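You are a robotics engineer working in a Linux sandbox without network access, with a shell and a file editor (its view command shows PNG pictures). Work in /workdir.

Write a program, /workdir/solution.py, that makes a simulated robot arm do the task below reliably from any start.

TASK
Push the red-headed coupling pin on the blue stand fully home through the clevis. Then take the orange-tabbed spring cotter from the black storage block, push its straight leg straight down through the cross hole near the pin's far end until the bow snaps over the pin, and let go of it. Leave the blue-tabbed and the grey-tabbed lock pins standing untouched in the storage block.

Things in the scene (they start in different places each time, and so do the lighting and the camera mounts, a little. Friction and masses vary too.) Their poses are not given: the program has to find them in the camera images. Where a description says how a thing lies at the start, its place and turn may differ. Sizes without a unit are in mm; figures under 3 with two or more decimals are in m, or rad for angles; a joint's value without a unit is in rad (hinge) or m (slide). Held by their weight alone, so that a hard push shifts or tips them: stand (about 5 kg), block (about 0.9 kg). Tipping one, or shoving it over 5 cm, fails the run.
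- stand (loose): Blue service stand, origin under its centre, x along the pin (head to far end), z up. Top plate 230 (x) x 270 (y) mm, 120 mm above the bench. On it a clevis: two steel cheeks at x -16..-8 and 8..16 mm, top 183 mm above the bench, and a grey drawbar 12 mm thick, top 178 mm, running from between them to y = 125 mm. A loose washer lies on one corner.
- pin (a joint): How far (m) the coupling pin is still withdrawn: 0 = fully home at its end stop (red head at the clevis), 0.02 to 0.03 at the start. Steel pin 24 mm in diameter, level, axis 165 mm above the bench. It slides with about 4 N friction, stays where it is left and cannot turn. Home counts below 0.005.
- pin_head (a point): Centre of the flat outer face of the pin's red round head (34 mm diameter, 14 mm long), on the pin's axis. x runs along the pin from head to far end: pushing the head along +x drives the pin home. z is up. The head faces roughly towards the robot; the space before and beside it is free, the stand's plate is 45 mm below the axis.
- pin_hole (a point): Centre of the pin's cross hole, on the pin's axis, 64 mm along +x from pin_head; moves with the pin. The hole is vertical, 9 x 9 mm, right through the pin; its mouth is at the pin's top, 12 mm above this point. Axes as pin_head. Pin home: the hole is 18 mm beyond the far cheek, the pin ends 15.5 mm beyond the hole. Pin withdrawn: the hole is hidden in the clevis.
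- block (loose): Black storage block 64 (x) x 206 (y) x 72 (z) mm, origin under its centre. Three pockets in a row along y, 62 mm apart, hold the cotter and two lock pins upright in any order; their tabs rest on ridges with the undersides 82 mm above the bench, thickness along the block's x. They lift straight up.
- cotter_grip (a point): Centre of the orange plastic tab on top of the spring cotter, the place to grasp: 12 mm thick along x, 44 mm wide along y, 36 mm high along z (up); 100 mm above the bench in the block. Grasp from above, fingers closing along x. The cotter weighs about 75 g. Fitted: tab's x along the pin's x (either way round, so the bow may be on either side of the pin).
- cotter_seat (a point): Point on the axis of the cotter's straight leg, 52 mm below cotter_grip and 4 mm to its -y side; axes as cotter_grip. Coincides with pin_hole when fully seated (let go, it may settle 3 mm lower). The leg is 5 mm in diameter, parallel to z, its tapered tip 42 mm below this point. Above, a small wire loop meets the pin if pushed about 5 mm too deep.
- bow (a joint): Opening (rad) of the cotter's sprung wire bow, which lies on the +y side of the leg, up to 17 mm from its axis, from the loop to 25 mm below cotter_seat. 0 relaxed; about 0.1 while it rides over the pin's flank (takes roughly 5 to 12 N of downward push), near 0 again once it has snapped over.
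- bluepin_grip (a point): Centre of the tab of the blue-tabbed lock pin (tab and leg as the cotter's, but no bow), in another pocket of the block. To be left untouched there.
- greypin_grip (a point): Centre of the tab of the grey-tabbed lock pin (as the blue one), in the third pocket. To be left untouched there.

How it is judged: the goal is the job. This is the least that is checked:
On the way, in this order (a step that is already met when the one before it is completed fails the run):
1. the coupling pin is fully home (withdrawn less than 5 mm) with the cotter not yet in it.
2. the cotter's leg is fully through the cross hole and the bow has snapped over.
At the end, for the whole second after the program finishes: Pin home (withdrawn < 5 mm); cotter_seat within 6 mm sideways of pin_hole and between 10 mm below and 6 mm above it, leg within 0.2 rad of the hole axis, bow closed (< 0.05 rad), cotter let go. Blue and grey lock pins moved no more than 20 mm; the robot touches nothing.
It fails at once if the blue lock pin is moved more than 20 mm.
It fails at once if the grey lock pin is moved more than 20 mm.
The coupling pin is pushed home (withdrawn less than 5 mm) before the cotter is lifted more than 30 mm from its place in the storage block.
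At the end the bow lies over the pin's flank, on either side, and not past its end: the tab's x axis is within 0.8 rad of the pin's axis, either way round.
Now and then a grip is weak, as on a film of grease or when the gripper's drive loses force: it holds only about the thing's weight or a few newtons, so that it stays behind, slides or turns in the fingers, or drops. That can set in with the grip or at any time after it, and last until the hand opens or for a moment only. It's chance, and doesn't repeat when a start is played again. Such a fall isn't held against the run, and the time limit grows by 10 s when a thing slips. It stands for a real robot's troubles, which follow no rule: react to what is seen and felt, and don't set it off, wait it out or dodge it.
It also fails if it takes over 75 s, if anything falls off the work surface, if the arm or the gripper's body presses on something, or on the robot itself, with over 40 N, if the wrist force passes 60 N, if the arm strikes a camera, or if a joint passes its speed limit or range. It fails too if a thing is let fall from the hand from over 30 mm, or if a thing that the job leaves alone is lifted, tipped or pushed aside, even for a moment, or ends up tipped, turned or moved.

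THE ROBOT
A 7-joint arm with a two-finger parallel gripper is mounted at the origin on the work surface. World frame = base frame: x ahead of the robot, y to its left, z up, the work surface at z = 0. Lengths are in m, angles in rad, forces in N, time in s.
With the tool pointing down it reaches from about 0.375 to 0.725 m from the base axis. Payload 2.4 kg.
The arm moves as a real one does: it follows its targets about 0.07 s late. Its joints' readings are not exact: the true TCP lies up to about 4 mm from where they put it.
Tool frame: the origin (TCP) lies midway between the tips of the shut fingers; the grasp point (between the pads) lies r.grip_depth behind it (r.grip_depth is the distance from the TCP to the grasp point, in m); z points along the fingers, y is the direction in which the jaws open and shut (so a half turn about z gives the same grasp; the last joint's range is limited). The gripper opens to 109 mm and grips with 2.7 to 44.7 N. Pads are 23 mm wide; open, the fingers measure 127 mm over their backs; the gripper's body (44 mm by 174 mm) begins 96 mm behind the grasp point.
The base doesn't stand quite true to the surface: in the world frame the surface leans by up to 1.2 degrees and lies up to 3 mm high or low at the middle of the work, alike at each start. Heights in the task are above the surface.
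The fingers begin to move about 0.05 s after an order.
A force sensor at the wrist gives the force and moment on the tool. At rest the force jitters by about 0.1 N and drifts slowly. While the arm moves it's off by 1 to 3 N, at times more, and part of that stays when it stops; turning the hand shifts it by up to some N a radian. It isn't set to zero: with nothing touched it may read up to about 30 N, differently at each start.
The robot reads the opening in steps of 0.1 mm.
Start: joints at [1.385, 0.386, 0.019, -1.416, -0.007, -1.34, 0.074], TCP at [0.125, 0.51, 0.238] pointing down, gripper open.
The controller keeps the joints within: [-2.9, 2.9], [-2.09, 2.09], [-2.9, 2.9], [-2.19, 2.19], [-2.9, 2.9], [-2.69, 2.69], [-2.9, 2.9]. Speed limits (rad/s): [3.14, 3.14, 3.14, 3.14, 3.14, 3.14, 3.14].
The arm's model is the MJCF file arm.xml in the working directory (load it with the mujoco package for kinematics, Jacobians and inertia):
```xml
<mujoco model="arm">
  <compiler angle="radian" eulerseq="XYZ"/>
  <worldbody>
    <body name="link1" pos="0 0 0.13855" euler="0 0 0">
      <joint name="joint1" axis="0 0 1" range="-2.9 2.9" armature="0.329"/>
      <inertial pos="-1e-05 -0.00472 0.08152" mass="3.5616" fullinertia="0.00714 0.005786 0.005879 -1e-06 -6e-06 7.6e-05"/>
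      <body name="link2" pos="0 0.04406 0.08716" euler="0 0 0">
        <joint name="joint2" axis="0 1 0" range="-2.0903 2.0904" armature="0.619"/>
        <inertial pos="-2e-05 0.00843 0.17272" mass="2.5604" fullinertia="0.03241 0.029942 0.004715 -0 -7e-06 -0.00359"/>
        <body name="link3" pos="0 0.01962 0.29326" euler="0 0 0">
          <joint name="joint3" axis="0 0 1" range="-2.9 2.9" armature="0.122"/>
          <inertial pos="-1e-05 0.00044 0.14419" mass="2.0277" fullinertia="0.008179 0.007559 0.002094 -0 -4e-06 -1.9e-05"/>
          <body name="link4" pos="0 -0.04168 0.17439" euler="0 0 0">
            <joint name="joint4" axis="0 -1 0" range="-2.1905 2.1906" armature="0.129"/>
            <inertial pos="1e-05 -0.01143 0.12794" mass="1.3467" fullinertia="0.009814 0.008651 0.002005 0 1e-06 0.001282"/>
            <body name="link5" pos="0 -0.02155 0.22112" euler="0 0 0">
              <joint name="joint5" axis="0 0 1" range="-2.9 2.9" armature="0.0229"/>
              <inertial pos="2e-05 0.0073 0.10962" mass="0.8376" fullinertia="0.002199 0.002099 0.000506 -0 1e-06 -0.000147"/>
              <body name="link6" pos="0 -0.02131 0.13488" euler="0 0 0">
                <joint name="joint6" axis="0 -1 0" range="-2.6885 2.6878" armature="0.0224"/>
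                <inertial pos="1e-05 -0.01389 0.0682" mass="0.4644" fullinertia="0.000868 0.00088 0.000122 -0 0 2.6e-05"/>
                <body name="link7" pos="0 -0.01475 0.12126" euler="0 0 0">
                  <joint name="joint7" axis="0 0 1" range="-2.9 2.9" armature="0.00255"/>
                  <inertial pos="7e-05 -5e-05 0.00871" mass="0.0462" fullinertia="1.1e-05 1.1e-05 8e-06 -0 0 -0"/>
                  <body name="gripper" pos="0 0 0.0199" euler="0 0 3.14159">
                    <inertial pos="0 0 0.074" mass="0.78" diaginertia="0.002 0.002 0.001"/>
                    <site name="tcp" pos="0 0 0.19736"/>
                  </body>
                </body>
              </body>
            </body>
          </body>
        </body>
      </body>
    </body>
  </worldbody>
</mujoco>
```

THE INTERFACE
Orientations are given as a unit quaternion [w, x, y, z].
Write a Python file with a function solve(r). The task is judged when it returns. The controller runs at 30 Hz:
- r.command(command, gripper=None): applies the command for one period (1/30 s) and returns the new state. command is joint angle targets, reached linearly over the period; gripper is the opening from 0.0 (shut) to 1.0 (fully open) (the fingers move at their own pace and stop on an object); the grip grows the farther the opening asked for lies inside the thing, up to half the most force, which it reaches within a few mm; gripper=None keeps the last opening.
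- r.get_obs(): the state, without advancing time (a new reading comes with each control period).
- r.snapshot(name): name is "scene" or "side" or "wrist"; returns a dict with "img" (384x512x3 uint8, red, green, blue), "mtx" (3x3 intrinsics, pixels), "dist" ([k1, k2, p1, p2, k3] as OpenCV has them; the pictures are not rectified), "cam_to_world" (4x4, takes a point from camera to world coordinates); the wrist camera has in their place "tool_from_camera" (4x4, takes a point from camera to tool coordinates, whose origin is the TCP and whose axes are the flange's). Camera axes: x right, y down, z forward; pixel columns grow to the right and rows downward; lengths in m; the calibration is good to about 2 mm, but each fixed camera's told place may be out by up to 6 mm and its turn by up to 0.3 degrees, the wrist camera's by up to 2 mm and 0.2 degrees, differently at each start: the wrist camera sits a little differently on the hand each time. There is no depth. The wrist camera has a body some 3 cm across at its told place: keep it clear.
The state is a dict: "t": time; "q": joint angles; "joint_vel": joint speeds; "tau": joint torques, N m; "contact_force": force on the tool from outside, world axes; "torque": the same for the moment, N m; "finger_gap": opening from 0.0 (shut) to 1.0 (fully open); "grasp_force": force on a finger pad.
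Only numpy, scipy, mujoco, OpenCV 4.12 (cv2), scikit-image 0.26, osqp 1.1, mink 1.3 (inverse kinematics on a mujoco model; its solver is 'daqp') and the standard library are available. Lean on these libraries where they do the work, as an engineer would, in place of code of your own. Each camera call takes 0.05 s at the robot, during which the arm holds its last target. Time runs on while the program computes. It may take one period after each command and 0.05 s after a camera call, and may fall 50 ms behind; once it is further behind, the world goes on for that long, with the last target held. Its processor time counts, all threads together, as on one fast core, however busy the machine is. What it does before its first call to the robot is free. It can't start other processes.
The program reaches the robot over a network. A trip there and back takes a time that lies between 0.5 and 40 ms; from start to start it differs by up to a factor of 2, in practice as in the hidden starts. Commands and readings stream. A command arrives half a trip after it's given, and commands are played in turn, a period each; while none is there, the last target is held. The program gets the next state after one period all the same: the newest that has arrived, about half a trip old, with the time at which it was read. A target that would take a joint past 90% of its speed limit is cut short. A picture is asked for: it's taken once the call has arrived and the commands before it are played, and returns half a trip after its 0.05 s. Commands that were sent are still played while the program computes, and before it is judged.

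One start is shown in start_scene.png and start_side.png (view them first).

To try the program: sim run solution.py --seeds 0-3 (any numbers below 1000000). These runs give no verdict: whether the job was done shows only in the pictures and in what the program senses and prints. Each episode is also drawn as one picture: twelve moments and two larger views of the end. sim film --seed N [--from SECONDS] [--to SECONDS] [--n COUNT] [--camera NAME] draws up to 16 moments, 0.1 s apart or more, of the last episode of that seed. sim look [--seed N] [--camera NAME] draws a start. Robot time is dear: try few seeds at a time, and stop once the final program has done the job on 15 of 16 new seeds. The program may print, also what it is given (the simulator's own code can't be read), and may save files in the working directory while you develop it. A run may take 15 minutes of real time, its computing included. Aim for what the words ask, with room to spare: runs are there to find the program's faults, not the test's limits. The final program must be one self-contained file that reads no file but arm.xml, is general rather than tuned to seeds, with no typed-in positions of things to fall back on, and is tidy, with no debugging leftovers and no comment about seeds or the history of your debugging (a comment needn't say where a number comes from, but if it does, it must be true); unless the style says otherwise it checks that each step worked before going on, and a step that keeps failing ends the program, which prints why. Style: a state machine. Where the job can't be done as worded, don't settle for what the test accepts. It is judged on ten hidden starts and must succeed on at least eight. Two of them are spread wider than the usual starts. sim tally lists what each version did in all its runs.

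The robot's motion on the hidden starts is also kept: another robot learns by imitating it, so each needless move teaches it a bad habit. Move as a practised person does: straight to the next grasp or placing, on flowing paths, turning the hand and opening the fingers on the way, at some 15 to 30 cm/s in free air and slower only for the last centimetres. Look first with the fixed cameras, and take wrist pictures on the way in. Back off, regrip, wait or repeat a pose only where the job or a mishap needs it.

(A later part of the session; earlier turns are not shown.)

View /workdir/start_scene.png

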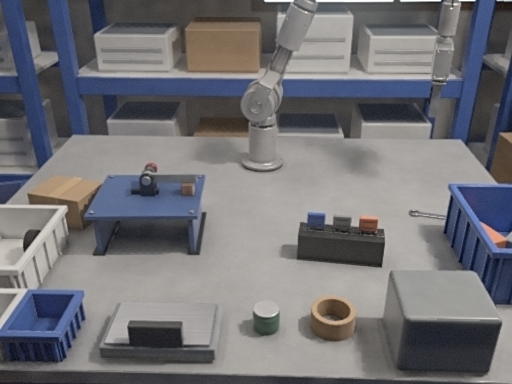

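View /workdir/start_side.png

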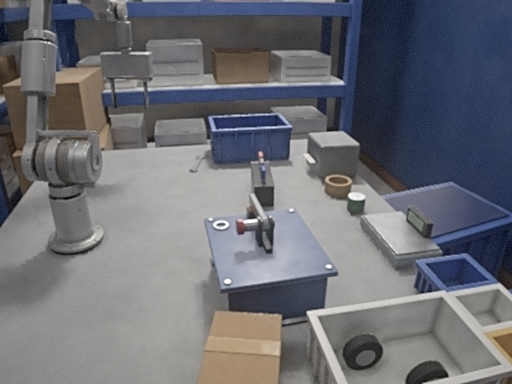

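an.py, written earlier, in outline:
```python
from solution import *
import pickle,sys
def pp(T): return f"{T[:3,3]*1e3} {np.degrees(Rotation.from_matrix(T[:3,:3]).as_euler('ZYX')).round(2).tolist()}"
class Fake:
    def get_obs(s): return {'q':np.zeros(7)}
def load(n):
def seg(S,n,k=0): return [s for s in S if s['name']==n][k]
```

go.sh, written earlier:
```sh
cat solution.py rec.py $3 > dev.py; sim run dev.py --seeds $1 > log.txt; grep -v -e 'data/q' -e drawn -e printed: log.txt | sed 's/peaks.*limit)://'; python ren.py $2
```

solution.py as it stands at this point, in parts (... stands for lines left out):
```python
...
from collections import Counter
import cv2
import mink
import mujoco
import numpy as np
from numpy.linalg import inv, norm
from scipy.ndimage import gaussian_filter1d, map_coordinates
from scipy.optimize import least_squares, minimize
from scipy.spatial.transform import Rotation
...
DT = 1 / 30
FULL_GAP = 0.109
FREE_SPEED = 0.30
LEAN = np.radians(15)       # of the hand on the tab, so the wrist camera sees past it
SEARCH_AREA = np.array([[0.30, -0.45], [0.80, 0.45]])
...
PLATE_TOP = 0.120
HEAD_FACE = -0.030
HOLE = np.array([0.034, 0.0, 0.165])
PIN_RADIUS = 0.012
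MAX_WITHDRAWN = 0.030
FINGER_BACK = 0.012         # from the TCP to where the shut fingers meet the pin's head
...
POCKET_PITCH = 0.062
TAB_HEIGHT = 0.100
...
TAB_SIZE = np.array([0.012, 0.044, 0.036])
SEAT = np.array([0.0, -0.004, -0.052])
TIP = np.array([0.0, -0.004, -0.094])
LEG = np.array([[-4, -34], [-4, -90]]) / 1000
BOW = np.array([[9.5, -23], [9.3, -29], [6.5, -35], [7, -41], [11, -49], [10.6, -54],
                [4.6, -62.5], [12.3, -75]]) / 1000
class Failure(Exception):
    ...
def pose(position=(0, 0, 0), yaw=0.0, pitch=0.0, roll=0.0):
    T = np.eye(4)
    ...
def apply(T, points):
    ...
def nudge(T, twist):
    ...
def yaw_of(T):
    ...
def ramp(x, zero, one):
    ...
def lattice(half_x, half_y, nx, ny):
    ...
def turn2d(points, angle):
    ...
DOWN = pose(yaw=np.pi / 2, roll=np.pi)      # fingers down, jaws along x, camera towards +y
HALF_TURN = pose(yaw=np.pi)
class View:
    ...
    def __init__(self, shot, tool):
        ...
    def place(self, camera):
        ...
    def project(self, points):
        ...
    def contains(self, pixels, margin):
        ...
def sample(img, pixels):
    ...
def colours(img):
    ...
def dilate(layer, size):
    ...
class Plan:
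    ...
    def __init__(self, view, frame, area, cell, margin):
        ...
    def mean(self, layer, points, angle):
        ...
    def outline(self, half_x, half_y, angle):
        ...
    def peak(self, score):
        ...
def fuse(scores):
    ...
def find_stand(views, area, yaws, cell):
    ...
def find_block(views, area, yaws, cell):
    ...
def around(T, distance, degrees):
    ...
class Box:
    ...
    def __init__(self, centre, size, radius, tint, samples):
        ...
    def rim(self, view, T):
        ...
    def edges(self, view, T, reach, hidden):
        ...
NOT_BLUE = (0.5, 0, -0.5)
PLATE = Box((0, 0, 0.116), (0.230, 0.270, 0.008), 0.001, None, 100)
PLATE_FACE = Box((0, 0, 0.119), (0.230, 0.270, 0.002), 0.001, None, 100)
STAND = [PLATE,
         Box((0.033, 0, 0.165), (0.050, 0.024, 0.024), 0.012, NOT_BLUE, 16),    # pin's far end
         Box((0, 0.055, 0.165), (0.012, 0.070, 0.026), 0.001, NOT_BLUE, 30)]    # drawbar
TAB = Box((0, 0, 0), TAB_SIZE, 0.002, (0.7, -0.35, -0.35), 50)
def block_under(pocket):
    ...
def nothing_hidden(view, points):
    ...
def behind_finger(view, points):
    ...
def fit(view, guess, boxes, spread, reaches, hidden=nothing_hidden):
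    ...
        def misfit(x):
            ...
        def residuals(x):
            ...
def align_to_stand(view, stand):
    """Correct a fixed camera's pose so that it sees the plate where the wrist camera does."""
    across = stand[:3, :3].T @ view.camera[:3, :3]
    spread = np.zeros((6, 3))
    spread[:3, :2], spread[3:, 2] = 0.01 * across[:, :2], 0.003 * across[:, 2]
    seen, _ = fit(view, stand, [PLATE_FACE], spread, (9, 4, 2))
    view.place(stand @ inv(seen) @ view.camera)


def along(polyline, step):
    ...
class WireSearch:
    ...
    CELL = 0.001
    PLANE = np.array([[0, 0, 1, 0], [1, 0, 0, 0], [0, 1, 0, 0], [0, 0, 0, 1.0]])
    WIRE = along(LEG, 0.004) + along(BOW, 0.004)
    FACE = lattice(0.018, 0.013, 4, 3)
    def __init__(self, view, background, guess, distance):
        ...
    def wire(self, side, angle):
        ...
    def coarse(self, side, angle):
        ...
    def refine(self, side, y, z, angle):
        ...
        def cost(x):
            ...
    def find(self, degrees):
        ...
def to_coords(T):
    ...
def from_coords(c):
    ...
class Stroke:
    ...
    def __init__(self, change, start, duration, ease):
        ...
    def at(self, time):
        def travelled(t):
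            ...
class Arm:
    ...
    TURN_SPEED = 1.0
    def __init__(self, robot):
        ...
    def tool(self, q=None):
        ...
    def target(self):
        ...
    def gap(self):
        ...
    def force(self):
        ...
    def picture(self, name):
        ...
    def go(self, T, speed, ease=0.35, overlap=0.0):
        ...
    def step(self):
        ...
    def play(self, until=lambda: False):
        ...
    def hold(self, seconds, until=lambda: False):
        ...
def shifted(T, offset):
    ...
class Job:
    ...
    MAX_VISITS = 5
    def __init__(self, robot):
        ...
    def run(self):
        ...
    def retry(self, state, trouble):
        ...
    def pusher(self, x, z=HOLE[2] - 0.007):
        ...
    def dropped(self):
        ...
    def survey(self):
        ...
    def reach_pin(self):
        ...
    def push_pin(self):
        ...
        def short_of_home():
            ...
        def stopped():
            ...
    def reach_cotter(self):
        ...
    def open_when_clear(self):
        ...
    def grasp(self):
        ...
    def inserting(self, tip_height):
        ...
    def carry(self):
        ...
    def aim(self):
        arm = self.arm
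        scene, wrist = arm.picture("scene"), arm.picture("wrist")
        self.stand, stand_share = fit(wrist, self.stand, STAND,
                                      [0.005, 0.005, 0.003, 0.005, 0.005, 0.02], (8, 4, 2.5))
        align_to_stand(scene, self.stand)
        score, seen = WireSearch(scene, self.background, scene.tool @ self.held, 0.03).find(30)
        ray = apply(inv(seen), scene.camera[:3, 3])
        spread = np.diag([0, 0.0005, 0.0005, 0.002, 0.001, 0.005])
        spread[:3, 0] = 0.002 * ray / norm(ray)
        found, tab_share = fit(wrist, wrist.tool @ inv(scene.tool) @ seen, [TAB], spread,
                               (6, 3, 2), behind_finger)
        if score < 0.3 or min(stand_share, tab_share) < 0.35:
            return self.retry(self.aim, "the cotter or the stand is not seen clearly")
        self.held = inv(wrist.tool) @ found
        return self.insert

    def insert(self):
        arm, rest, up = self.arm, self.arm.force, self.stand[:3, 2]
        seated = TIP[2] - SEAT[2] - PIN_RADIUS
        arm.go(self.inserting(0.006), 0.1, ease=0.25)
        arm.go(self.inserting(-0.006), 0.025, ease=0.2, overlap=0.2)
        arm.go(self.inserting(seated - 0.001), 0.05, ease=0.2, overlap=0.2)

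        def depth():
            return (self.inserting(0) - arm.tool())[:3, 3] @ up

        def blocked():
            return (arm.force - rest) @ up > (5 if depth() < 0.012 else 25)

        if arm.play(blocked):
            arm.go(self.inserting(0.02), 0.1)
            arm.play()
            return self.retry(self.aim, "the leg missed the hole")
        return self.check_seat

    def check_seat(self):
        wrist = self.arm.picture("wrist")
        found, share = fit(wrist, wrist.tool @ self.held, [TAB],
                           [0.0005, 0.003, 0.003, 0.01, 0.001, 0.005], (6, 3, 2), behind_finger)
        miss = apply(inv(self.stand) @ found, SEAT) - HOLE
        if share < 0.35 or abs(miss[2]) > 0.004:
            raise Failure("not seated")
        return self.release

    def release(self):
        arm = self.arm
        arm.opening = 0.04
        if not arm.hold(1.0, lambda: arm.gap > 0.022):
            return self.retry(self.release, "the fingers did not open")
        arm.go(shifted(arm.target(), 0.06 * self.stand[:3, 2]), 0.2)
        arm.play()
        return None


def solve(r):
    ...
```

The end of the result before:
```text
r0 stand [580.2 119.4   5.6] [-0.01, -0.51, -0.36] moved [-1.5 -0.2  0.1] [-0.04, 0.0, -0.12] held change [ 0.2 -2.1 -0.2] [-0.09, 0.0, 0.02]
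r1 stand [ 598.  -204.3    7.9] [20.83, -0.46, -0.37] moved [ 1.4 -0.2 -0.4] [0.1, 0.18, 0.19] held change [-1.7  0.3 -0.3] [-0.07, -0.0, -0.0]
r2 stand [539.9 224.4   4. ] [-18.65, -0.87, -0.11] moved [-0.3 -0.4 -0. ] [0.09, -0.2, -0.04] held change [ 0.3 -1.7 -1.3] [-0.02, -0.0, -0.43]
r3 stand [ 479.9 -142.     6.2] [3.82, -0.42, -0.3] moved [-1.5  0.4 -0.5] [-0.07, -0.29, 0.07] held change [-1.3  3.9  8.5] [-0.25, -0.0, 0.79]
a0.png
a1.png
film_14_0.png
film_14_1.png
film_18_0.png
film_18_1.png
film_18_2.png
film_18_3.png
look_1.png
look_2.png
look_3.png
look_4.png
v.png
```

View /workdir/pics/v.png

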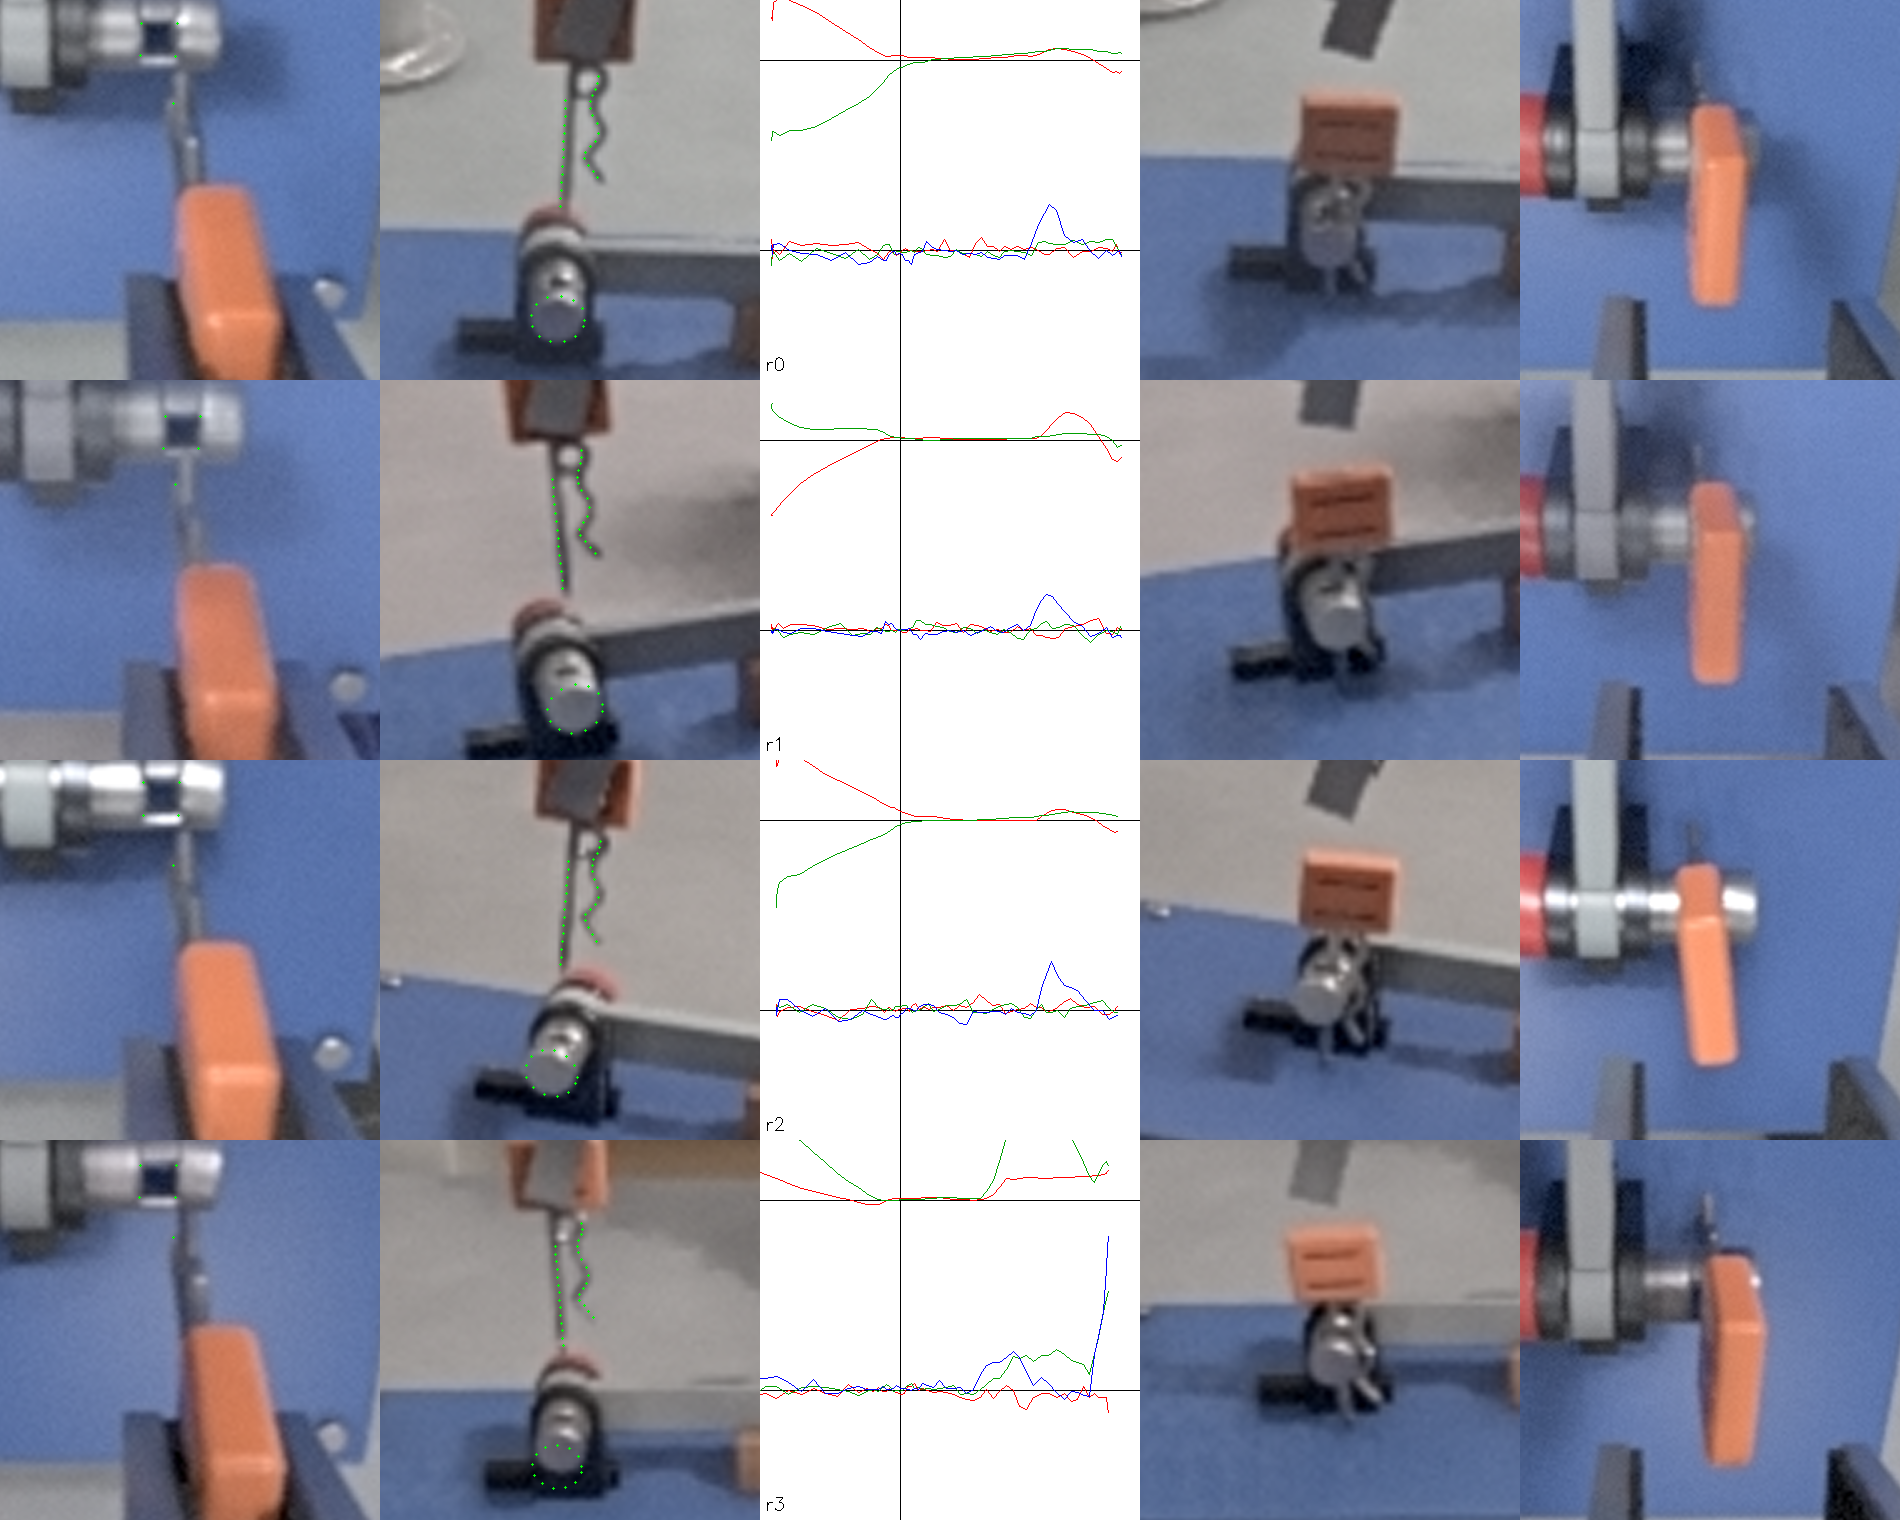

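```bash
cd /workdir; python - <<'E'
s=open('solution.py').read()
s=s.replace("fit(view, stand, [PLATE_FACE], spread, (9, 4, 2))","fit(view, stand, [PLATE, PLATE_FACE], spread, (9, 5, 3, 2))")
a=s.index("        ray = apply(inv(seen)"); b=s.index("        found, tab_share = fit(wrist, wrist.tool @ inv")
s=s[:a]+'''        # The scene camera is sure of the leg's sideways place and lean, less so of the rest.
        spread = np.diag([0, 0, 0, 0.008, 0.002, 0.002])
        spread[:3, :3] = seen[:3, :3].T @ scene.camera[:3, :3] * [0.0005, 0.005, 0.003]
        spread[1, 3] = SEAT[2] * spread[3, 3]
'''+s[b:]
s=s.replace("(6, 3, 2), behind_finger)\n        if score","(10, 6, 3, 2), behind_finger)\n        if score")
a=s.index("    def insert(self):"); b=s.index("    def release(self):")
s=s[:a]+'''    def depth(self):
        """How far the held cotter's tip is below the hole's mouth."""
        return (self.inserting(0) - self.arm.tool())[:3, 3] @ self.stand[:3, 2]

    def insert(self):
        arm, rest, up = self.arm, self.arm.force, self.stand[:3, 2]
        if self.depth() < 0:
            arm.go(self.inserting(0.006), 0.1, ease=0.25)
            arm.go(self.inserting(-0.006), 0.03, ease=0.2, overlap=0.2)
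        arm.go(self.inserting(-SEATED_DEPTH - 0.001), 0.05, ease=0.2, overlap=0.2)

        def blocked():
            return (arm.force - rest) @ up > (4 if self.depth() < 0.012 else 20)

        if arm.play(blocked) and self.depth() < 0.012:
            arm.go(self.inserting(0.02), 0.1)
            arm.play()
            return self.retry(self.aim, "the leg missed the hole")
        return self.check_seat

    def in_hole(self, view, heights, leans, hidden):
        """Fit the cotter as standing in the hole: (pose, share, its seat's height over the hole)."""
        facing = 0.0 if self.held[0, 1] > 0 else np.pi
        fits = []
        for height in heights:
            spread = np.diag([0.002, 0.001, 0.005, 0.05, 0.02, 0.05])
            pivot = SEAT - (0, 0, height)
            spread[:3, 3:] = np.cross(pivot, spread[3:, 3:]).T
            fits += [fit(view, self.stand @ pose(HOLE, facing, roll=lean) @ pose(-pivot), [TAB],
                         spread, (9, 5, 3, 2), hidden) for lean in leans]
        found, share = max(fits, key=lambda match: match[1])
        return found, share, (apply(inv(self.stand) @ found, SEAT) - HOLE)[2]

    def check_seat(self):
        wrist = self.arm.picture("wrist")
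        _, share, height = self.in_hole(wrist, [0], [0], behind_finger)
        if share > 0.75 and height < 0.004:
            return self.release
        self.cotter, share, height = self.in_hole(wrist, [0, 0.01, 0.02, 0.03], [-0.1, 0, 0.1], behind_finger)
        if height < 0.004:
            return self.release
        return self.retry(self.regrip, f"the cotter slid in the fingers, {height * 1000:.0f} mm short")

    def regrip(self):
        arm = self.arm
        arm.opening = 0.024
        arm.hold(0.5, lambda: arm.gap > 0.02)
        upright = self.inserting(0) @ self.held
        upright[:3, 3] = self.cotter[:3, 3]
        arm.go(upright @ (np.eye(4) if self.held[0, 1] > 0 else HALF_TURN) @ self.grasp_pose, 0.1)
        arm.play()
        arm.opening = 0.0
        arm.hold(1.0, lambda: arm.state["grasp_force"] > 18)
        wrist = arm.picture("wrist")
        found, share, _ = self.in_hole(wrist, [0, 0.01, 0.02, 0.03], [-0.1, 0, 0.1], behind_finger)
        self.held = inv(wrist.tool) @ found
        return self.insert

'''+s[b:]
s=s.replace("LEG = np","SEATED_DEPTH = SEAT[2] - TIP[2] + PIN_RADIUS     # of the tip below the hole's mouth\nLEG = np")
open('solution.py','w').write(s)
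E
sh go.sh 3-10 r;  python an.py r3 r4 r5 r6;cp pics/v.png pics/v1.png; python an.py r7 r8 r9 r10
```

View /workdir/pics/v1.png

View /workdir/pics/v.png

```text
seed 3: ran (16.36 s, 0.27 s of it while the program computed)
   {'wrist_N': 16.77, 'joint_speed': 0.25}
    Done: the pin is home and the cotter is seated.
    survey@0.0 reach_pin@0.1 push_pin@3.6 reach_cotter@5.6 grasp@7.8 carry@9.2 aim@11.8 insert@11.9 check_seat@13.9 release@14.0
seed 4: ran (15.96 s, 0.26 s of it while the program computed)
   {'wrist_N': 13.87, 'joint_speed': 0.3}
    Done: the pin is home and the cotter is seated.
    survey@0.0 reach_pin@0.1 push_pin@3.6 reach_cotter@5.7 grasp@7.6 carry@8.9 aim@11.3 insert@11.5 check_seat@13.5 release@13.6
seed 5: ran (18.74 s, 0.25 s of it while the program computed)
   {'wrist_N': 15.63, 'joint_speed': 0.76}
    Done: the pin is home and the cotter is seated.
    survey@0.0 reach_pin@0.1 push_pin@4.1 reach_cotter@6.2 grasp@9.3 carry@10.7 aim@14.2 insert@14.3 check_seat@16.3 release@16.4
seed 6: ran (15.28 s, 0.26 s of it while the program computed)
   {'wrist_N': 13.7, 'joint_speed': 0.37}
    Done: the pin is home and the cotter is seated.
    survey@0.0 reach_pin@0.1 push_pin@3.1 reach_cotter@5.1 grasp@6.9 carry@8.2 aim@10.6 insert@10.8 check_seat@12.8 release@12.9
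seed 7: ran (15.81 s, 0.25 s of it while the program computed)
   {'wrist_N': 15.67, 'joint_speed': 0.44}
    Done: the pin is home and the cotter is seated.
    survey@0.0 reach_pin@0.1 push_pin@3.8 reach_cotter@5.7 grasp@7.6 carry@8.9 aim@11.3 insert@11.4 check_seat@13.4 release@13.5
seed 8: ran (30.89 s, 0.24 s of it while the program computed)
   {'wrist_N': 22.51, 'joint_speed': 0.24}
    6.6 s: the pin did not come to its end stop; next reach_pin
    11.4 s: the pin did not come to its end stop; next reach_pin
    15.4 s: the pin did not come to its end stop; next reach_pin
    Done: the pin is home and the cotter is seated.
    survey@0.0 reach_pin@0.1 push_pin@4.0 reach_pin@6.6 push_pin@8.7 reach_pin@11.4 push_pin@13.5 reach_pin@15.4 push_pin@17.4 reach_cotter@19.8 grasp@22.1 carry@23.5 aim@26.4 insert@26.5 check_seat@28.5 release@28.6
seed 9: ran (17.52 s, 0.25 s of it while the program computed)
   {'wrist_N': 14.37, 'joint_speed': 0.29}
    Done: the pin is home and the cotter is seated.
    survey@0.0 reach_pin@0.1 push_pin@4.0 reach_cotter@6.2 grasp@8.7 carry@10.1 aim@12.9 insert@13.1 check_seat@15.1 release@15.2
seed 10: ran (14.81 s, 0.26 s of it while the program computed)
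   {'wrist_N': 12.93, 'joint_speed': 0.37}
    Done: the pin is home and the cotter is seated.
    survey@0.0 reach_pin@0.1 push_pin@2.4 reach_cotter@4.6 grasp@6.6 carry@7.9 aim@10.2 insert@10.4 check_seat@12.4 release@12.4
8 run
r3 stand [ 479.9 -142.     6.2] [3.81, -0.47, -0.31] moved [-1.5  0.3 -0.4] [-0.09, -0.33, 0.04] held change [-0.1  0.6  2.8] [-0.03, -0.0, 1.51]
r4 stand [ 489.1 -180.7    3.2] [-14.01, -0.77, -0.19] moved [ 0.4 -2.2 -1.6] [-0.1, -0.17, -0.13] held change [-0.9  1.2  1.3] [-0.05, -0.01, -1.03]
r5 stand [ 628.6 -229.4    6.1] [10.12, -0.79, -0.46] moved [-1.   1.3 -1.6] [0.29, -0.15, -0.16] held change [0.9 0.1 1.2] [-0.0, -0.01, 0.32]
r6 stand [631.9  60.9   7.5] [-5.7, -0.75, -0.62] moved [-0.9 -0.5 -0.3] [-0.05, -0.41, -0.48] held change [-0.8  1.9  4.5] [-0.05, -0.04, -4.41]
r7 stand [ 649.7 -149.3    8.5] [0.76, -0.7, -0.26] moved [ 0.6  0.9 -1.1] [0.04, -1.18, 0.08] held change [-0.3 -0.4 -1.2] [-0.02, -0.01, 0.18]
r8 stand [ 656.4 -177.6    7.7] [23.22, -1.02, -0.6] moved [-0.9  0.4 -0.2] [-0.04, -0.04, 0.0] held change [-1.7  2.9  6.7] [-0.04, -0.03, 0.31]
r9 stand [ 580.6 -188.9    7.8] [20.88, -0.56, -0.24] moved [-0.7  0.8 -0.2] [-0.07, 0.23, 0.13] held change [ 1.3 -2.6 -3.7] [-0.01, -0.01, 2.29]
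r10 stand [481.1 142.    2.7] [-15.94, -0.6, -0.12] moved [ 0.5 -1.4  0.3] [-0.03, -0.05, -0.06] held change [-1.4 -2.3 -7.2] [0.01, 0.0, -2.57]
```

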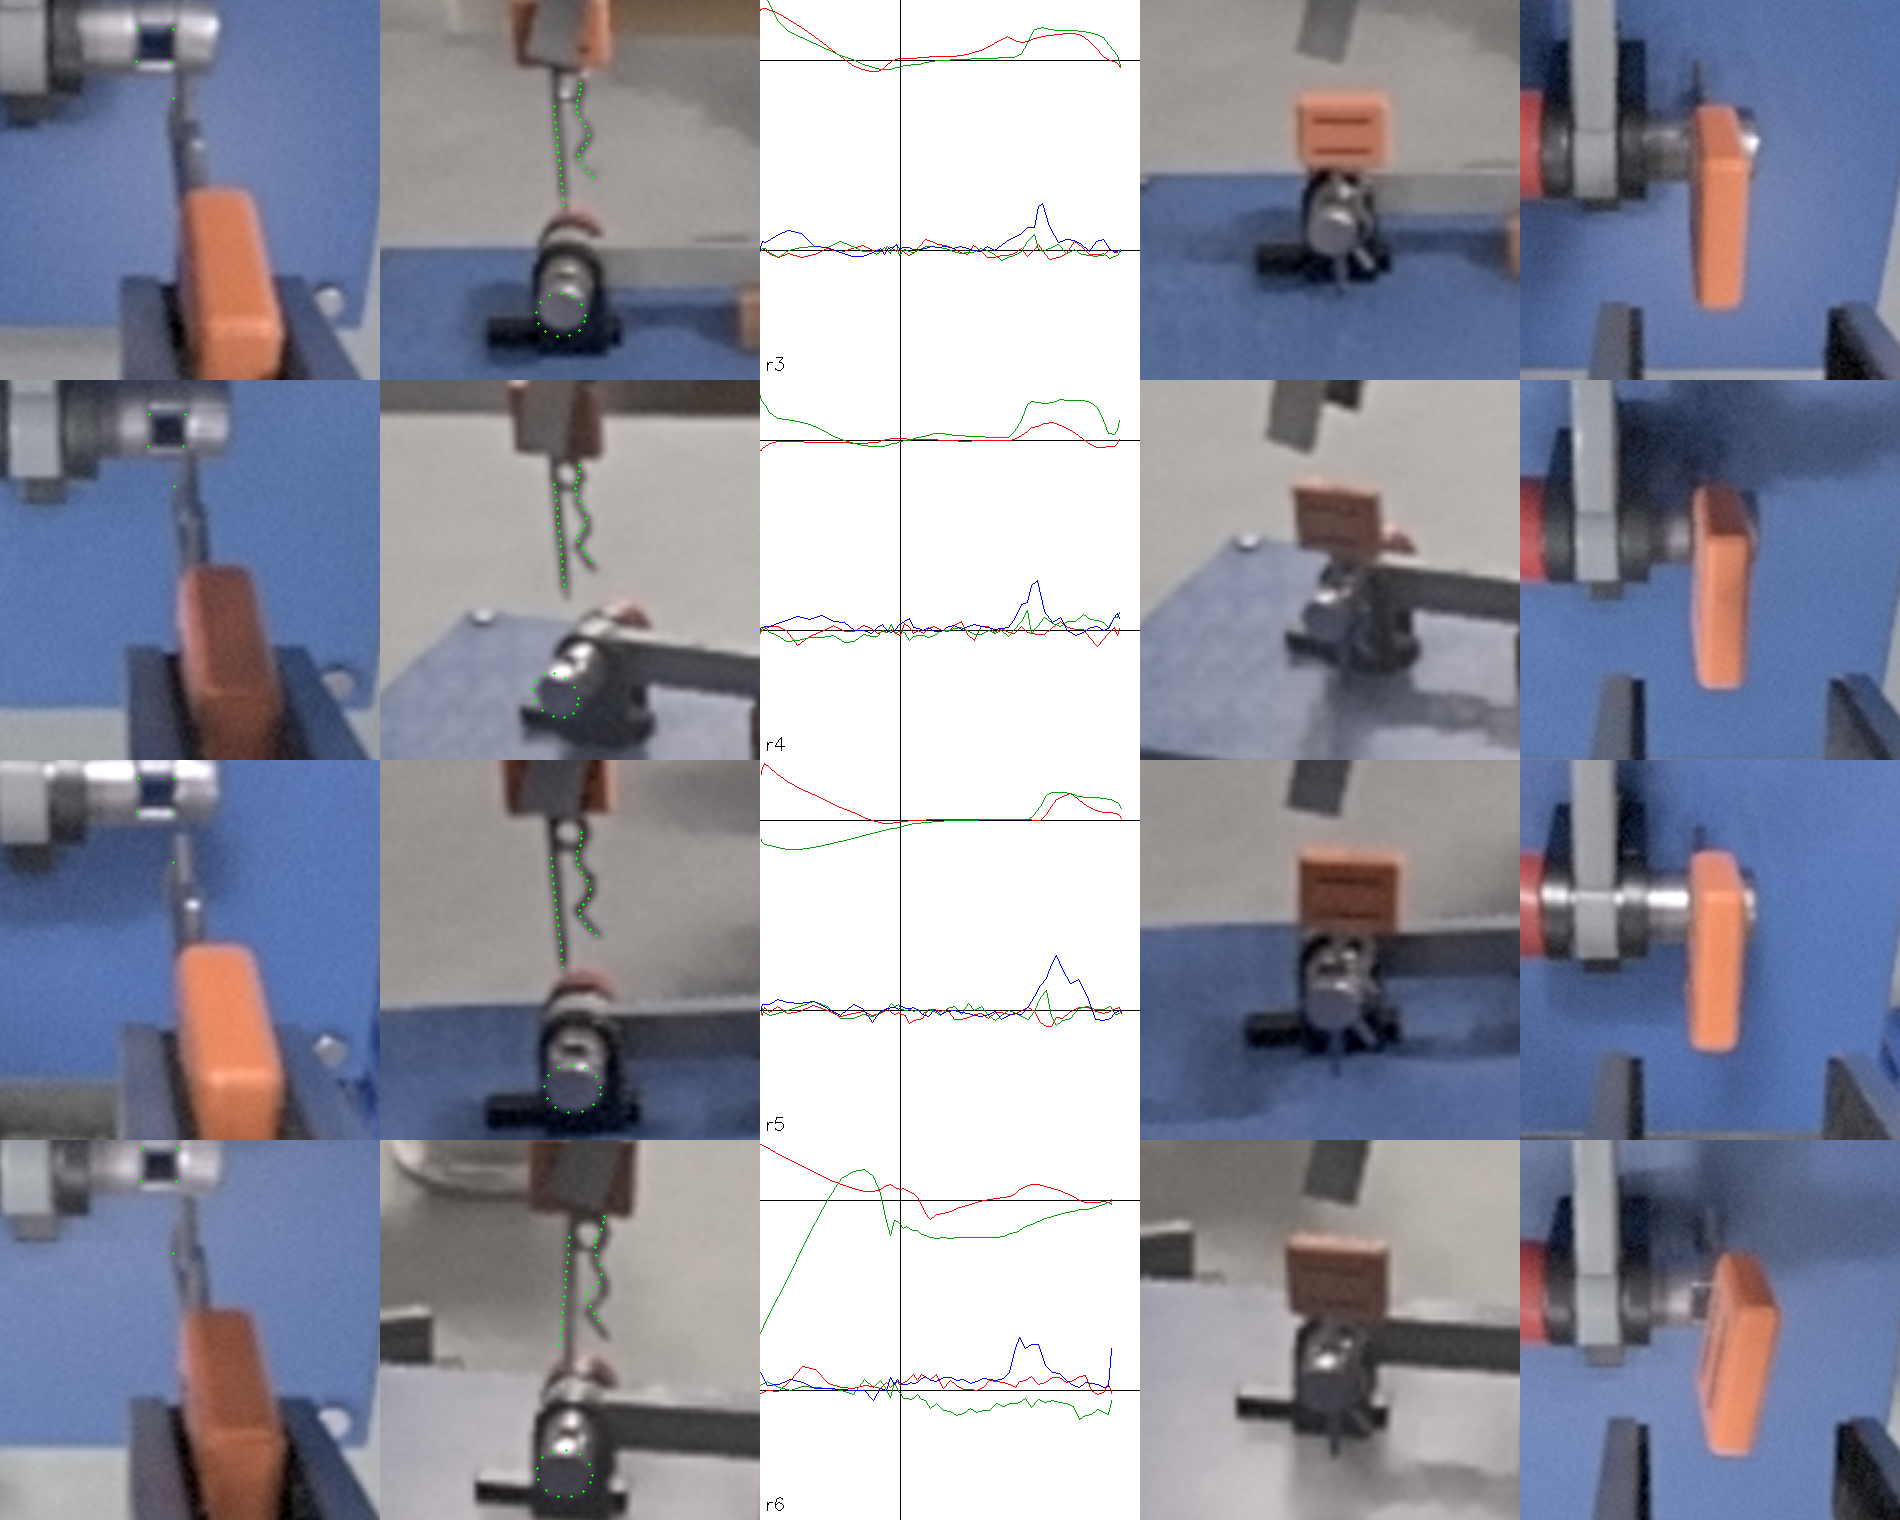

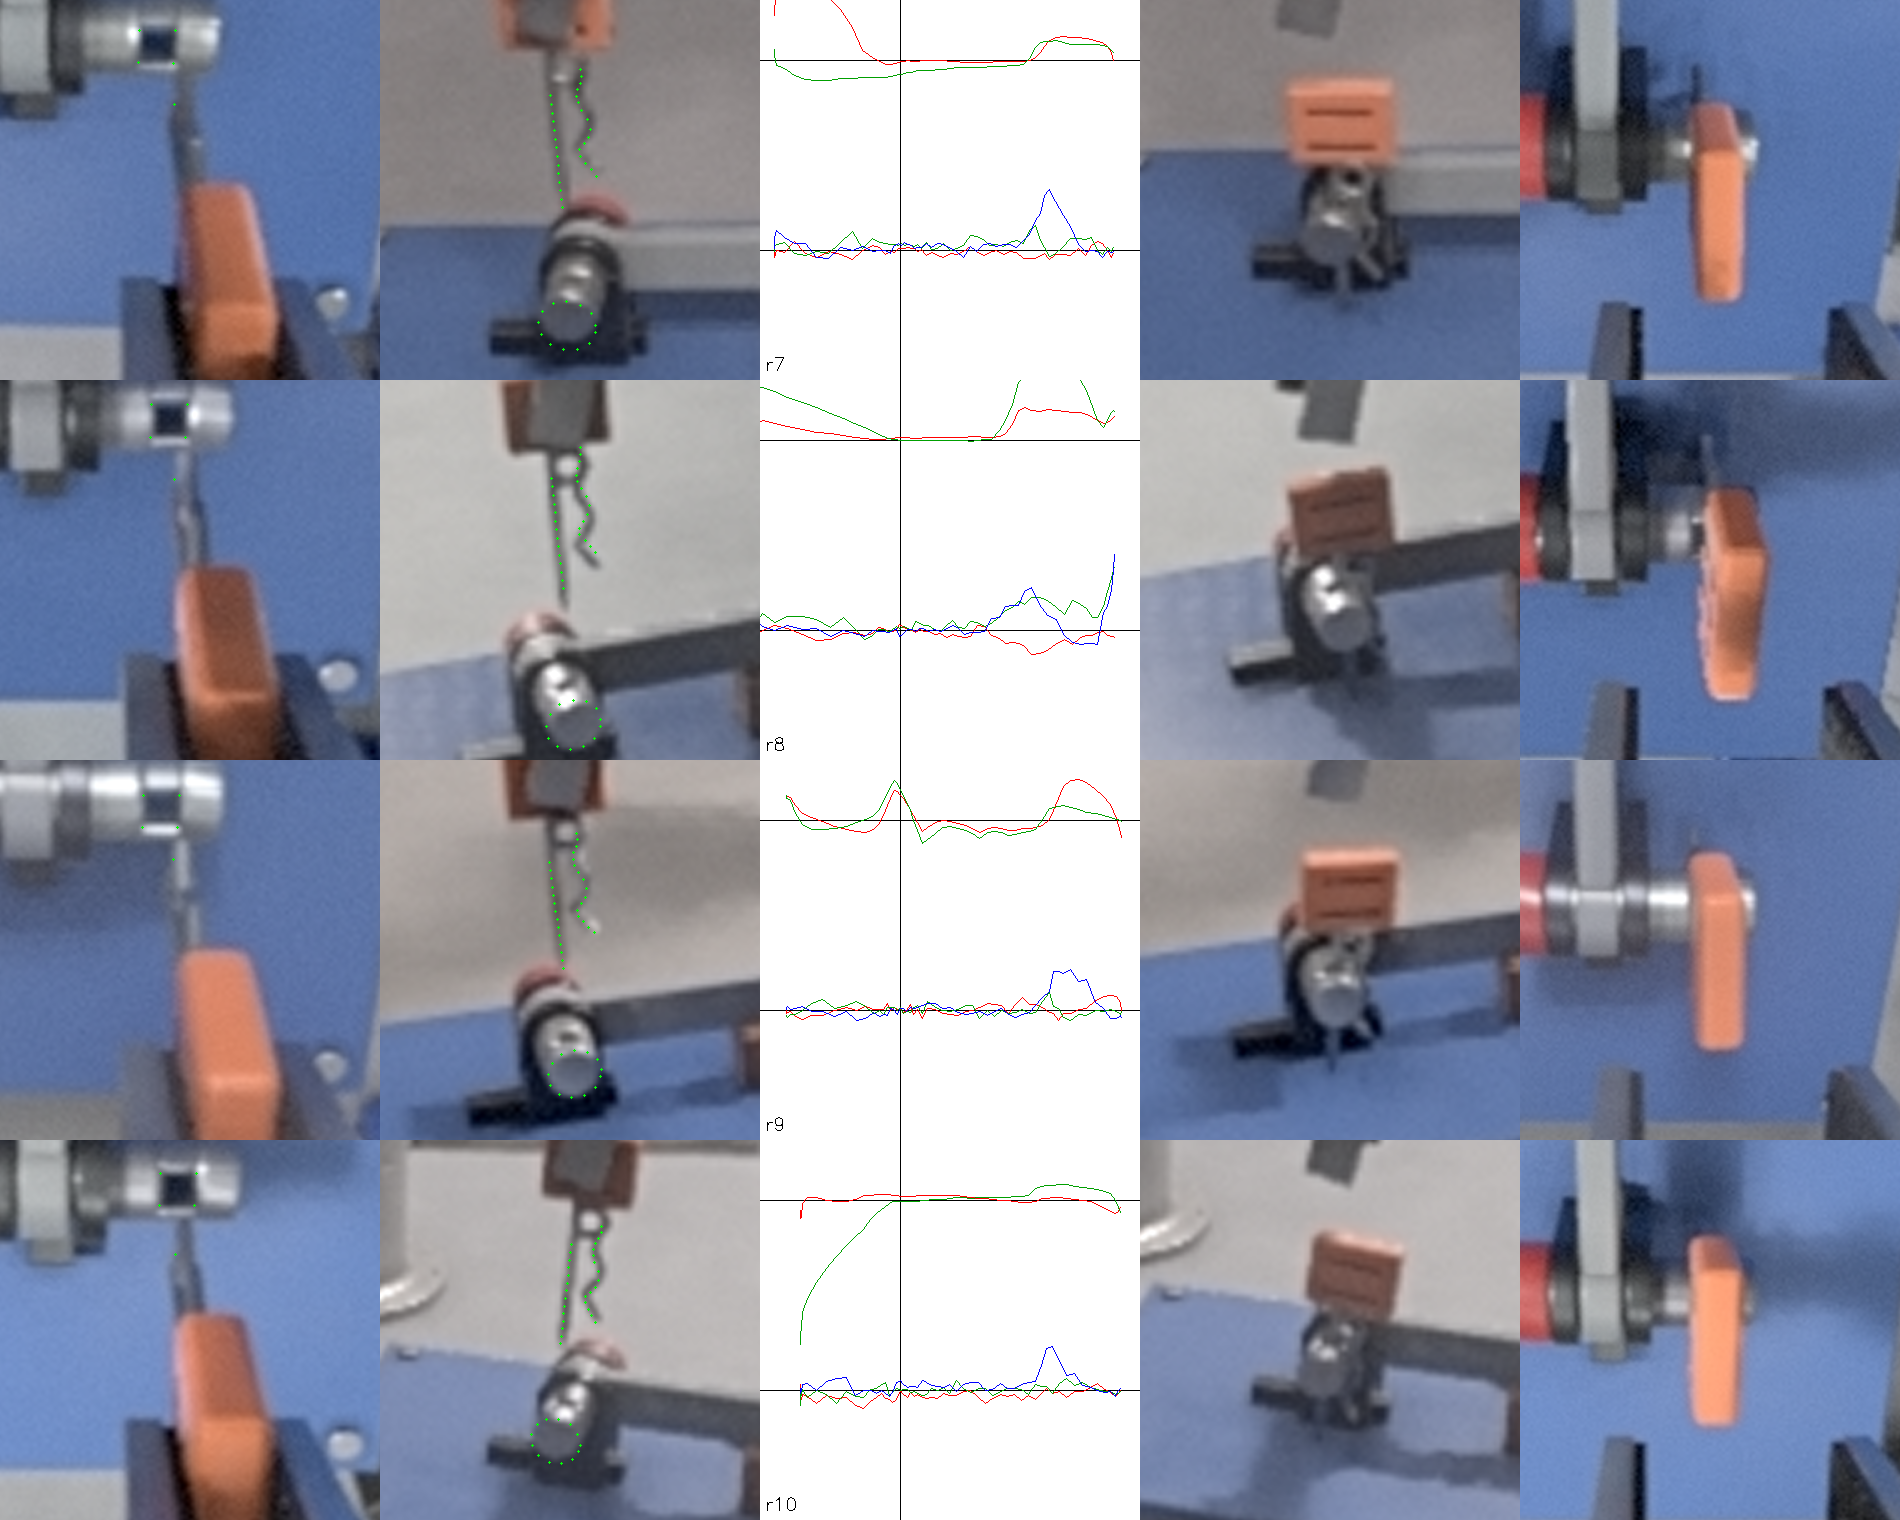

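```bash
cd /workdir; cat > t2.py <<'E'
from an import *
S=load('r8')
for k in (0,3):
    P=seg(S,'push_pin',k); st=P['v']['stand']; f0=P['last']['contact_force']; print(pp(st))
    for o,q,g in P['obs'][20::3]: print(round(o['t'],2),apply(inv(st),A.tool(o['q'])[:3,3])*1e3,apply(inv(st),A.tool(q)[:3,3])*1e3,(o['contact_force']-f0)@st[:3,:3])
for n in 'r5','r7':
  for s in load(n):
    if s['obs']:
        V=np.array([o['joint_vel'] for o,_,_ in s['obs']]); print(s['name'],np.abs(V).max(0),s['obs'][-1][1].round(2).tolist())
for i in range(11):
    S=load(f'r{i}'); a=seg(S,'aim'); I=seg(S,'insert'); st=I['v']['stand']; held=I['v']['held']
    w,sc=a['views']['wrist'],a['views']['scene']; align_to_stand(sc,st)
    h0=a['v']['held']; W=WireSearch(sc,S[0]['views']['scene'].img,sc.tool@h0,.03); s,seen=W.find(30)
    f,q=fit(w,w.tool@h0,[TAB],[.002,.005,.005,.0001,.001,.002],(10,6,3,2),behind_finger)
    f0=I['last']['contact_force']; F=np.array([(o['contact_force']-f0)[2] for o,_,_ in I['obs']])
    tip=np.array([apply(inv(st)@A.tool(o['q'])@h0,TIP)[2]-.177 for o,_,_ in I['obs']])*1e3
    m=(tip<-20)&(tip>-47); wt=np.maximum(F[m]-2,0)
    print(i,'snap %.1f'%((wt*tip[m]).sum()/wt.sum()),'scene %.2f'%s,pp(inv(sc.tool@h0)@seen),'wrist %.2f'%q,pp(inv(w.tool@h0)@f),'final',pp(inv(h0)@held))
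E
python t2.py
```

```text
[ 614.5 -183.5    8.6] [22.43, -0.57, -0.48]
4.7 [-78.4   0.2 158.3] [-74.3  -0.2 158. ] [ 0.1  0.2 -0.6]
4.8 [-74.    0.4 157.2] [-69.8  -0.2 158. ] [ 0.3 -0.1 -0.6]
4.9 [-68.7  -0.2 157.6] [-65.3  -0.3 158. ] [ 0.3 -0.2  0.4]
5.0 [-63.8  -0.3 157.8] [-60.8  -0.3 158. ] [-0.7 -0.4 -0.3]
5.1 [-62.1  -0.1 157.9] [-56.3  -0.2 158. ] [-4.8  1.8  2.2]
5.2 [-57.4  -0.  157.9] [-51.8  -0.2 158. ] [-4.7  1.5  2.3]
5.3 [-51.9  -0.  157.9] [-47.4  -0.1 158. ] [-4.9  1.5  1.8]
5.4 [-47.1  -0.  157.9] [-44.3  -0.  158. ] [-4.7  0.8  1.2]
5.5 [-44.3  -0.  157.9] [-42.8  -0.  158. ] [-4.1  1.   1.4]
5.6 [-42.7  -0.  157.8] [-41.3  -0.  158. ] [-4.2  1.1  1.4]
5.7 [-41.1  -0.  157.8] [-39.8  -0.1 158. ] [-4.3  1.2  0.5]
5.8 [-39.5   0.  157.8] [-38.3  -0.1 158. ] [-3.7  1.6  0.7]
5.9 [-39.2  -0.  157.9] [-36.8  -0.1 158. ] [-6.   2.6  2. ]
6.0 [-39.2  -0.  157.9] [-35.3  -0.1 158. ] [-7.4  3.5  2.9]
6.1 [-39.2   0.  157.9] [-33.8  -0.1 158. ] [-9.3  4.6  3.8]
6.2 [-38.7  -0.3 157.9] [-32.3  -0.  158. ] [-9.2  5.2  4. ]
6.3 [-36.6  -1.4 157.9] [-30.8  -0.  158. ] [-7.9  3.1  2.3]
6.4 [-35.4  -1.8 157.9] [-29.3  -0.  158. ] [-8.5  2.5  2.1]
6.5 [-34.6  -2.1 157.9] [-28.2  -0.  158. ] [-9.1  2.2  2.8]
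6.6 [-33.6  -2.4 157.9] [-28.   0. 158.] [-8.3  1.8  2.2]
[ 657.4 -177.6    7.9] [23.26, -0.98, -0.6]
18.12 [-77.5  -0.2 160.9] [-74.3  -0.2 158. ] [-0.3 -0.2  0.4]
18.23 [-74.5  -0.4 159.4] [-69.8  -0.2 158. ] [-0.2 -1.1 -0.2]
18.32 [-69.6  -0.7 159.1] [-65.3  -0.3 158. ] [-0.1 -0.4 -0.2]
18.43 [-64.8  -0.7 158.7] [-60.8  -0.3 158. ] [-0.4 -0.8  0.5]
18.52 [-59.8  -0.5 158.3] [-56.3  -0.2 158. ] [-0.9 -0.1  0.4]
18.62 [-55.   -0.3 158.2] [-51.8  -0.2 158. ] [ 0.4 -0.5 -0.2]
18.73 [-50.4  -0.1 158.1] [-47.4  -0.1 158. ] [-0.3 -0.6 -0. ]
18.82 [-46.    0.1 157.9] [-44.3  -0.  158. ] [ 0.4 -0.2  0.2]
18.93 [-43.    0.1 157.9] [-42.8  -0.  158. ] [-0.   0.4 -0.2]
19.02 [-41.7   0.1 158. ] [-41.3  -0.  158. ] [-0.4 -0.4  0.2]
19.12 [-41.1   0.1 158. ] [-39.8  -0.  158. ] [-0.7 -0.2  0.3]
19.23 [-39.4   0.1 158. ] [-38.3  -0.1 158. ] [-0.  0.  0.]
19.32 [-38.7   0.  158. ] [-36.8  -0.1 158. ] [-1.9  0.1  0.7]
19.43 [-38.7   0.  158. ] [-35.3  -0.1 158. ] [-5.1  2.3  2.8]
19.52 [-38.8  -0.  158. ] [-33.8  -0.1 158. ] [-7.   3.5  4. ]
19.62 [-38.8   0.  158.1] [-32.3  -0.  158. ] [-8.6  5.5  4.8]
19.73 [-38.8   0.1 158.1] [-30.8  -0.  158. ] [-10.    6.3   5.5]
reach_pin [0.6 0.1 0.1 0.1 0.1 0.  0.7] [-0.37, 0.55, -0.0, -1.18, 0.0, -1.41, -2.08]
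push_pin [0.  0.1 0.  0.4 0.1 0.5 0.2] [-0.32, 0.67, 0.0, -1.15, 0.0, -1.31, -2.06]
reach_cotter [0.5 0.3 0.1 0.6 0.1 0.5 0.6] [0.7, 0.94, 0.0, -0.55, -0.21, -1.82, -0.9]
grasp [0.  0.1 0.  0.5 0.  0.6 0.2] [0.69, 0.98, -0.0, -0.81, -0.2, -1.52, -0.82]
carry [0.5 1.  0.1 2.4 0.3 1.3 1.1] [-0.16, 1.34, 0.0, 0.7, -0.36, -2.38, -2.18]
insert [0.  0.3 0.  0.4 0.1 0.1 0.2] [-0.15, 1.55, 0.0, 0.98, -0.39, -2.42, -2.21]
release [0.  0.4 0.  0.4 0.  0.  0. ] [-0.15, 1.42, -0.0, 0.83, -0.39, -2.41, -2.2]
reach_pin [0.6 0.  0.1 0.  0.1 0.  0.7] [-0.19, 0.49, -0.0, -1.28, 0.0, -1.37, -1.77]
push_pin [0.  0.2 0.  0.2 0.  0.4 0. ] [-0.18, 0.66, 0.0, -1.16, -0.01, -1.33, -1.76]
reach_cotter [0.6 0.2 0.  0.3 0.2 0.4 1.4] [0.35, 0.7, -0.0, -1.0, -0.15, -1.65, -0.59]
grasp [0.  0.1 0.  0.5 0.  0.6 0.1] [0.35, 0.76, -0.0, -1.23, -0.16, -1.36, -0.58]
carry [0.4 0.2 0.  0.7 0.2 0.5 1.1] [-0.03, 0.83, 0.0, -0.52, -0.27, -1.78, -1.68]
insert [0.  0.2 0.  0.7 0.  0.5 0.2] [-0.03, 0.76, -0.0, -0.89, -0.27, -1.47, -1.59]
release [0.  0.  0.  0.5 0.  0.5 0.1] [-0.03, 0.76, 0.0, -0.72, -0.27, -1.63, -1.64]
0 snap -37.2 scene 0.76 [ 0.  -1.  -0.6] [-0.0, 0.0, 0.01] wrist 1.00 [ 0.6 -3.5 -2. ] [-0.02, 0.0, 0.0] final [ 0.2 -2.1 -0.2] [-0.09, 0.0, 0.02]
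1 snap -36.9 scene 0.77 [0.  1.  0.2] [-0.0, 0.0, 0.01] wrist 1.00 [-1.3 -1.5 -2. ] [-0.03, -0.01, 0.0] final [-1.7  0.3 -0.3] [-0.07, -0.0, -0.0]
2 snap -37.0 scene 0.74 [-0.  -1.6 -1.5] [0.0, 0.0, -0.06] wrist 1.00 [ 0.4 -2.  -1.6] [-0.0, -0.0, -0.0] final [ 0.3 -1.7 -1.3] [-0.02, -0.0, -0.43]
3 snap -37.8 scene 0.60 [-0.   1.   4.3] [0.0, 0.0, 1.34] wrist 0.94 [ 0.6 -1.6 -0.6] [-0.02, 0.0, 0.0] final [-0.1  0.6  2.8] [-0.03, -0.0, 1.51]
4 snap -34.5 scene 0.75 [ 0.   2.  -1.5] [-0.0, 0.0, -1.32] wrist 0.87 [-0.1 -1.9 -1.5] [-0.05, -0.01, 0.0] final [-0.9  1.2  1.3] [-0.05, -0.01, -1.03]
5 snap -40.6 scene 0.75 [0.  1.  2.1] [0.0, 0.0, -0.0] wrist 1.00 [ 1.1 -0.6  0.4] [-0.01, -0.0, -0.0] final [0.9 0.1 1.2] [-0.0, -0.01, 0.32]
6 snap -36.3 scene 0.65 [ 0.   2.8 -2.9] [0.0, 0.0, -4.75] wrist 1.00 [ 0.7 -3.3 -3.1] [-0.05, -0.01, 0.0] final [-0.8  1.9  4.5] [-0.05, -0.04, -4.41]
7 snap -36.1 scene 0.61 [0.  0.  1.3] [0.0, 0.0, -0.01] wrist 0.85 [ 0.2 -2.3 -4.1] [-0.02, -0.0, 0.0] final [-0.3 -0.4 -1.2] [-0.02, -0.01, 0.18]
8 snap -38.3 scene 0.71 [0. 3. 2.] [-0.0, 0.0, 0.0] wrist 0.90 [-0.7 -0.5  1.5] [-0.04, -0.01, 0.0] final [-1.7  2.9  6.7] [-0.04, -0.03, 0.31]
9 snap -37.7 scene 0.56 [ 0.  -2.5 -2.9] [0.0, 0.0, 2.49] wrist 0.94 [ 1.  -1.6 -2.4] [-0.03, -0.0, 0.0] final [ 1.3 -2.6 -3.7] [-0.01, -0.01, 2.29]
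10 snap -30.4 scene 0.77 [ 0.  -1.2 -3.3] [-0.0, 0.0, -2.87] wrist 1.00 [-1.1 -3.1 -8.1] [0.01, -0.0, -0.0] final [-1.4 -2.3 -7.2] [0.01, 0.0, -2.57]
```

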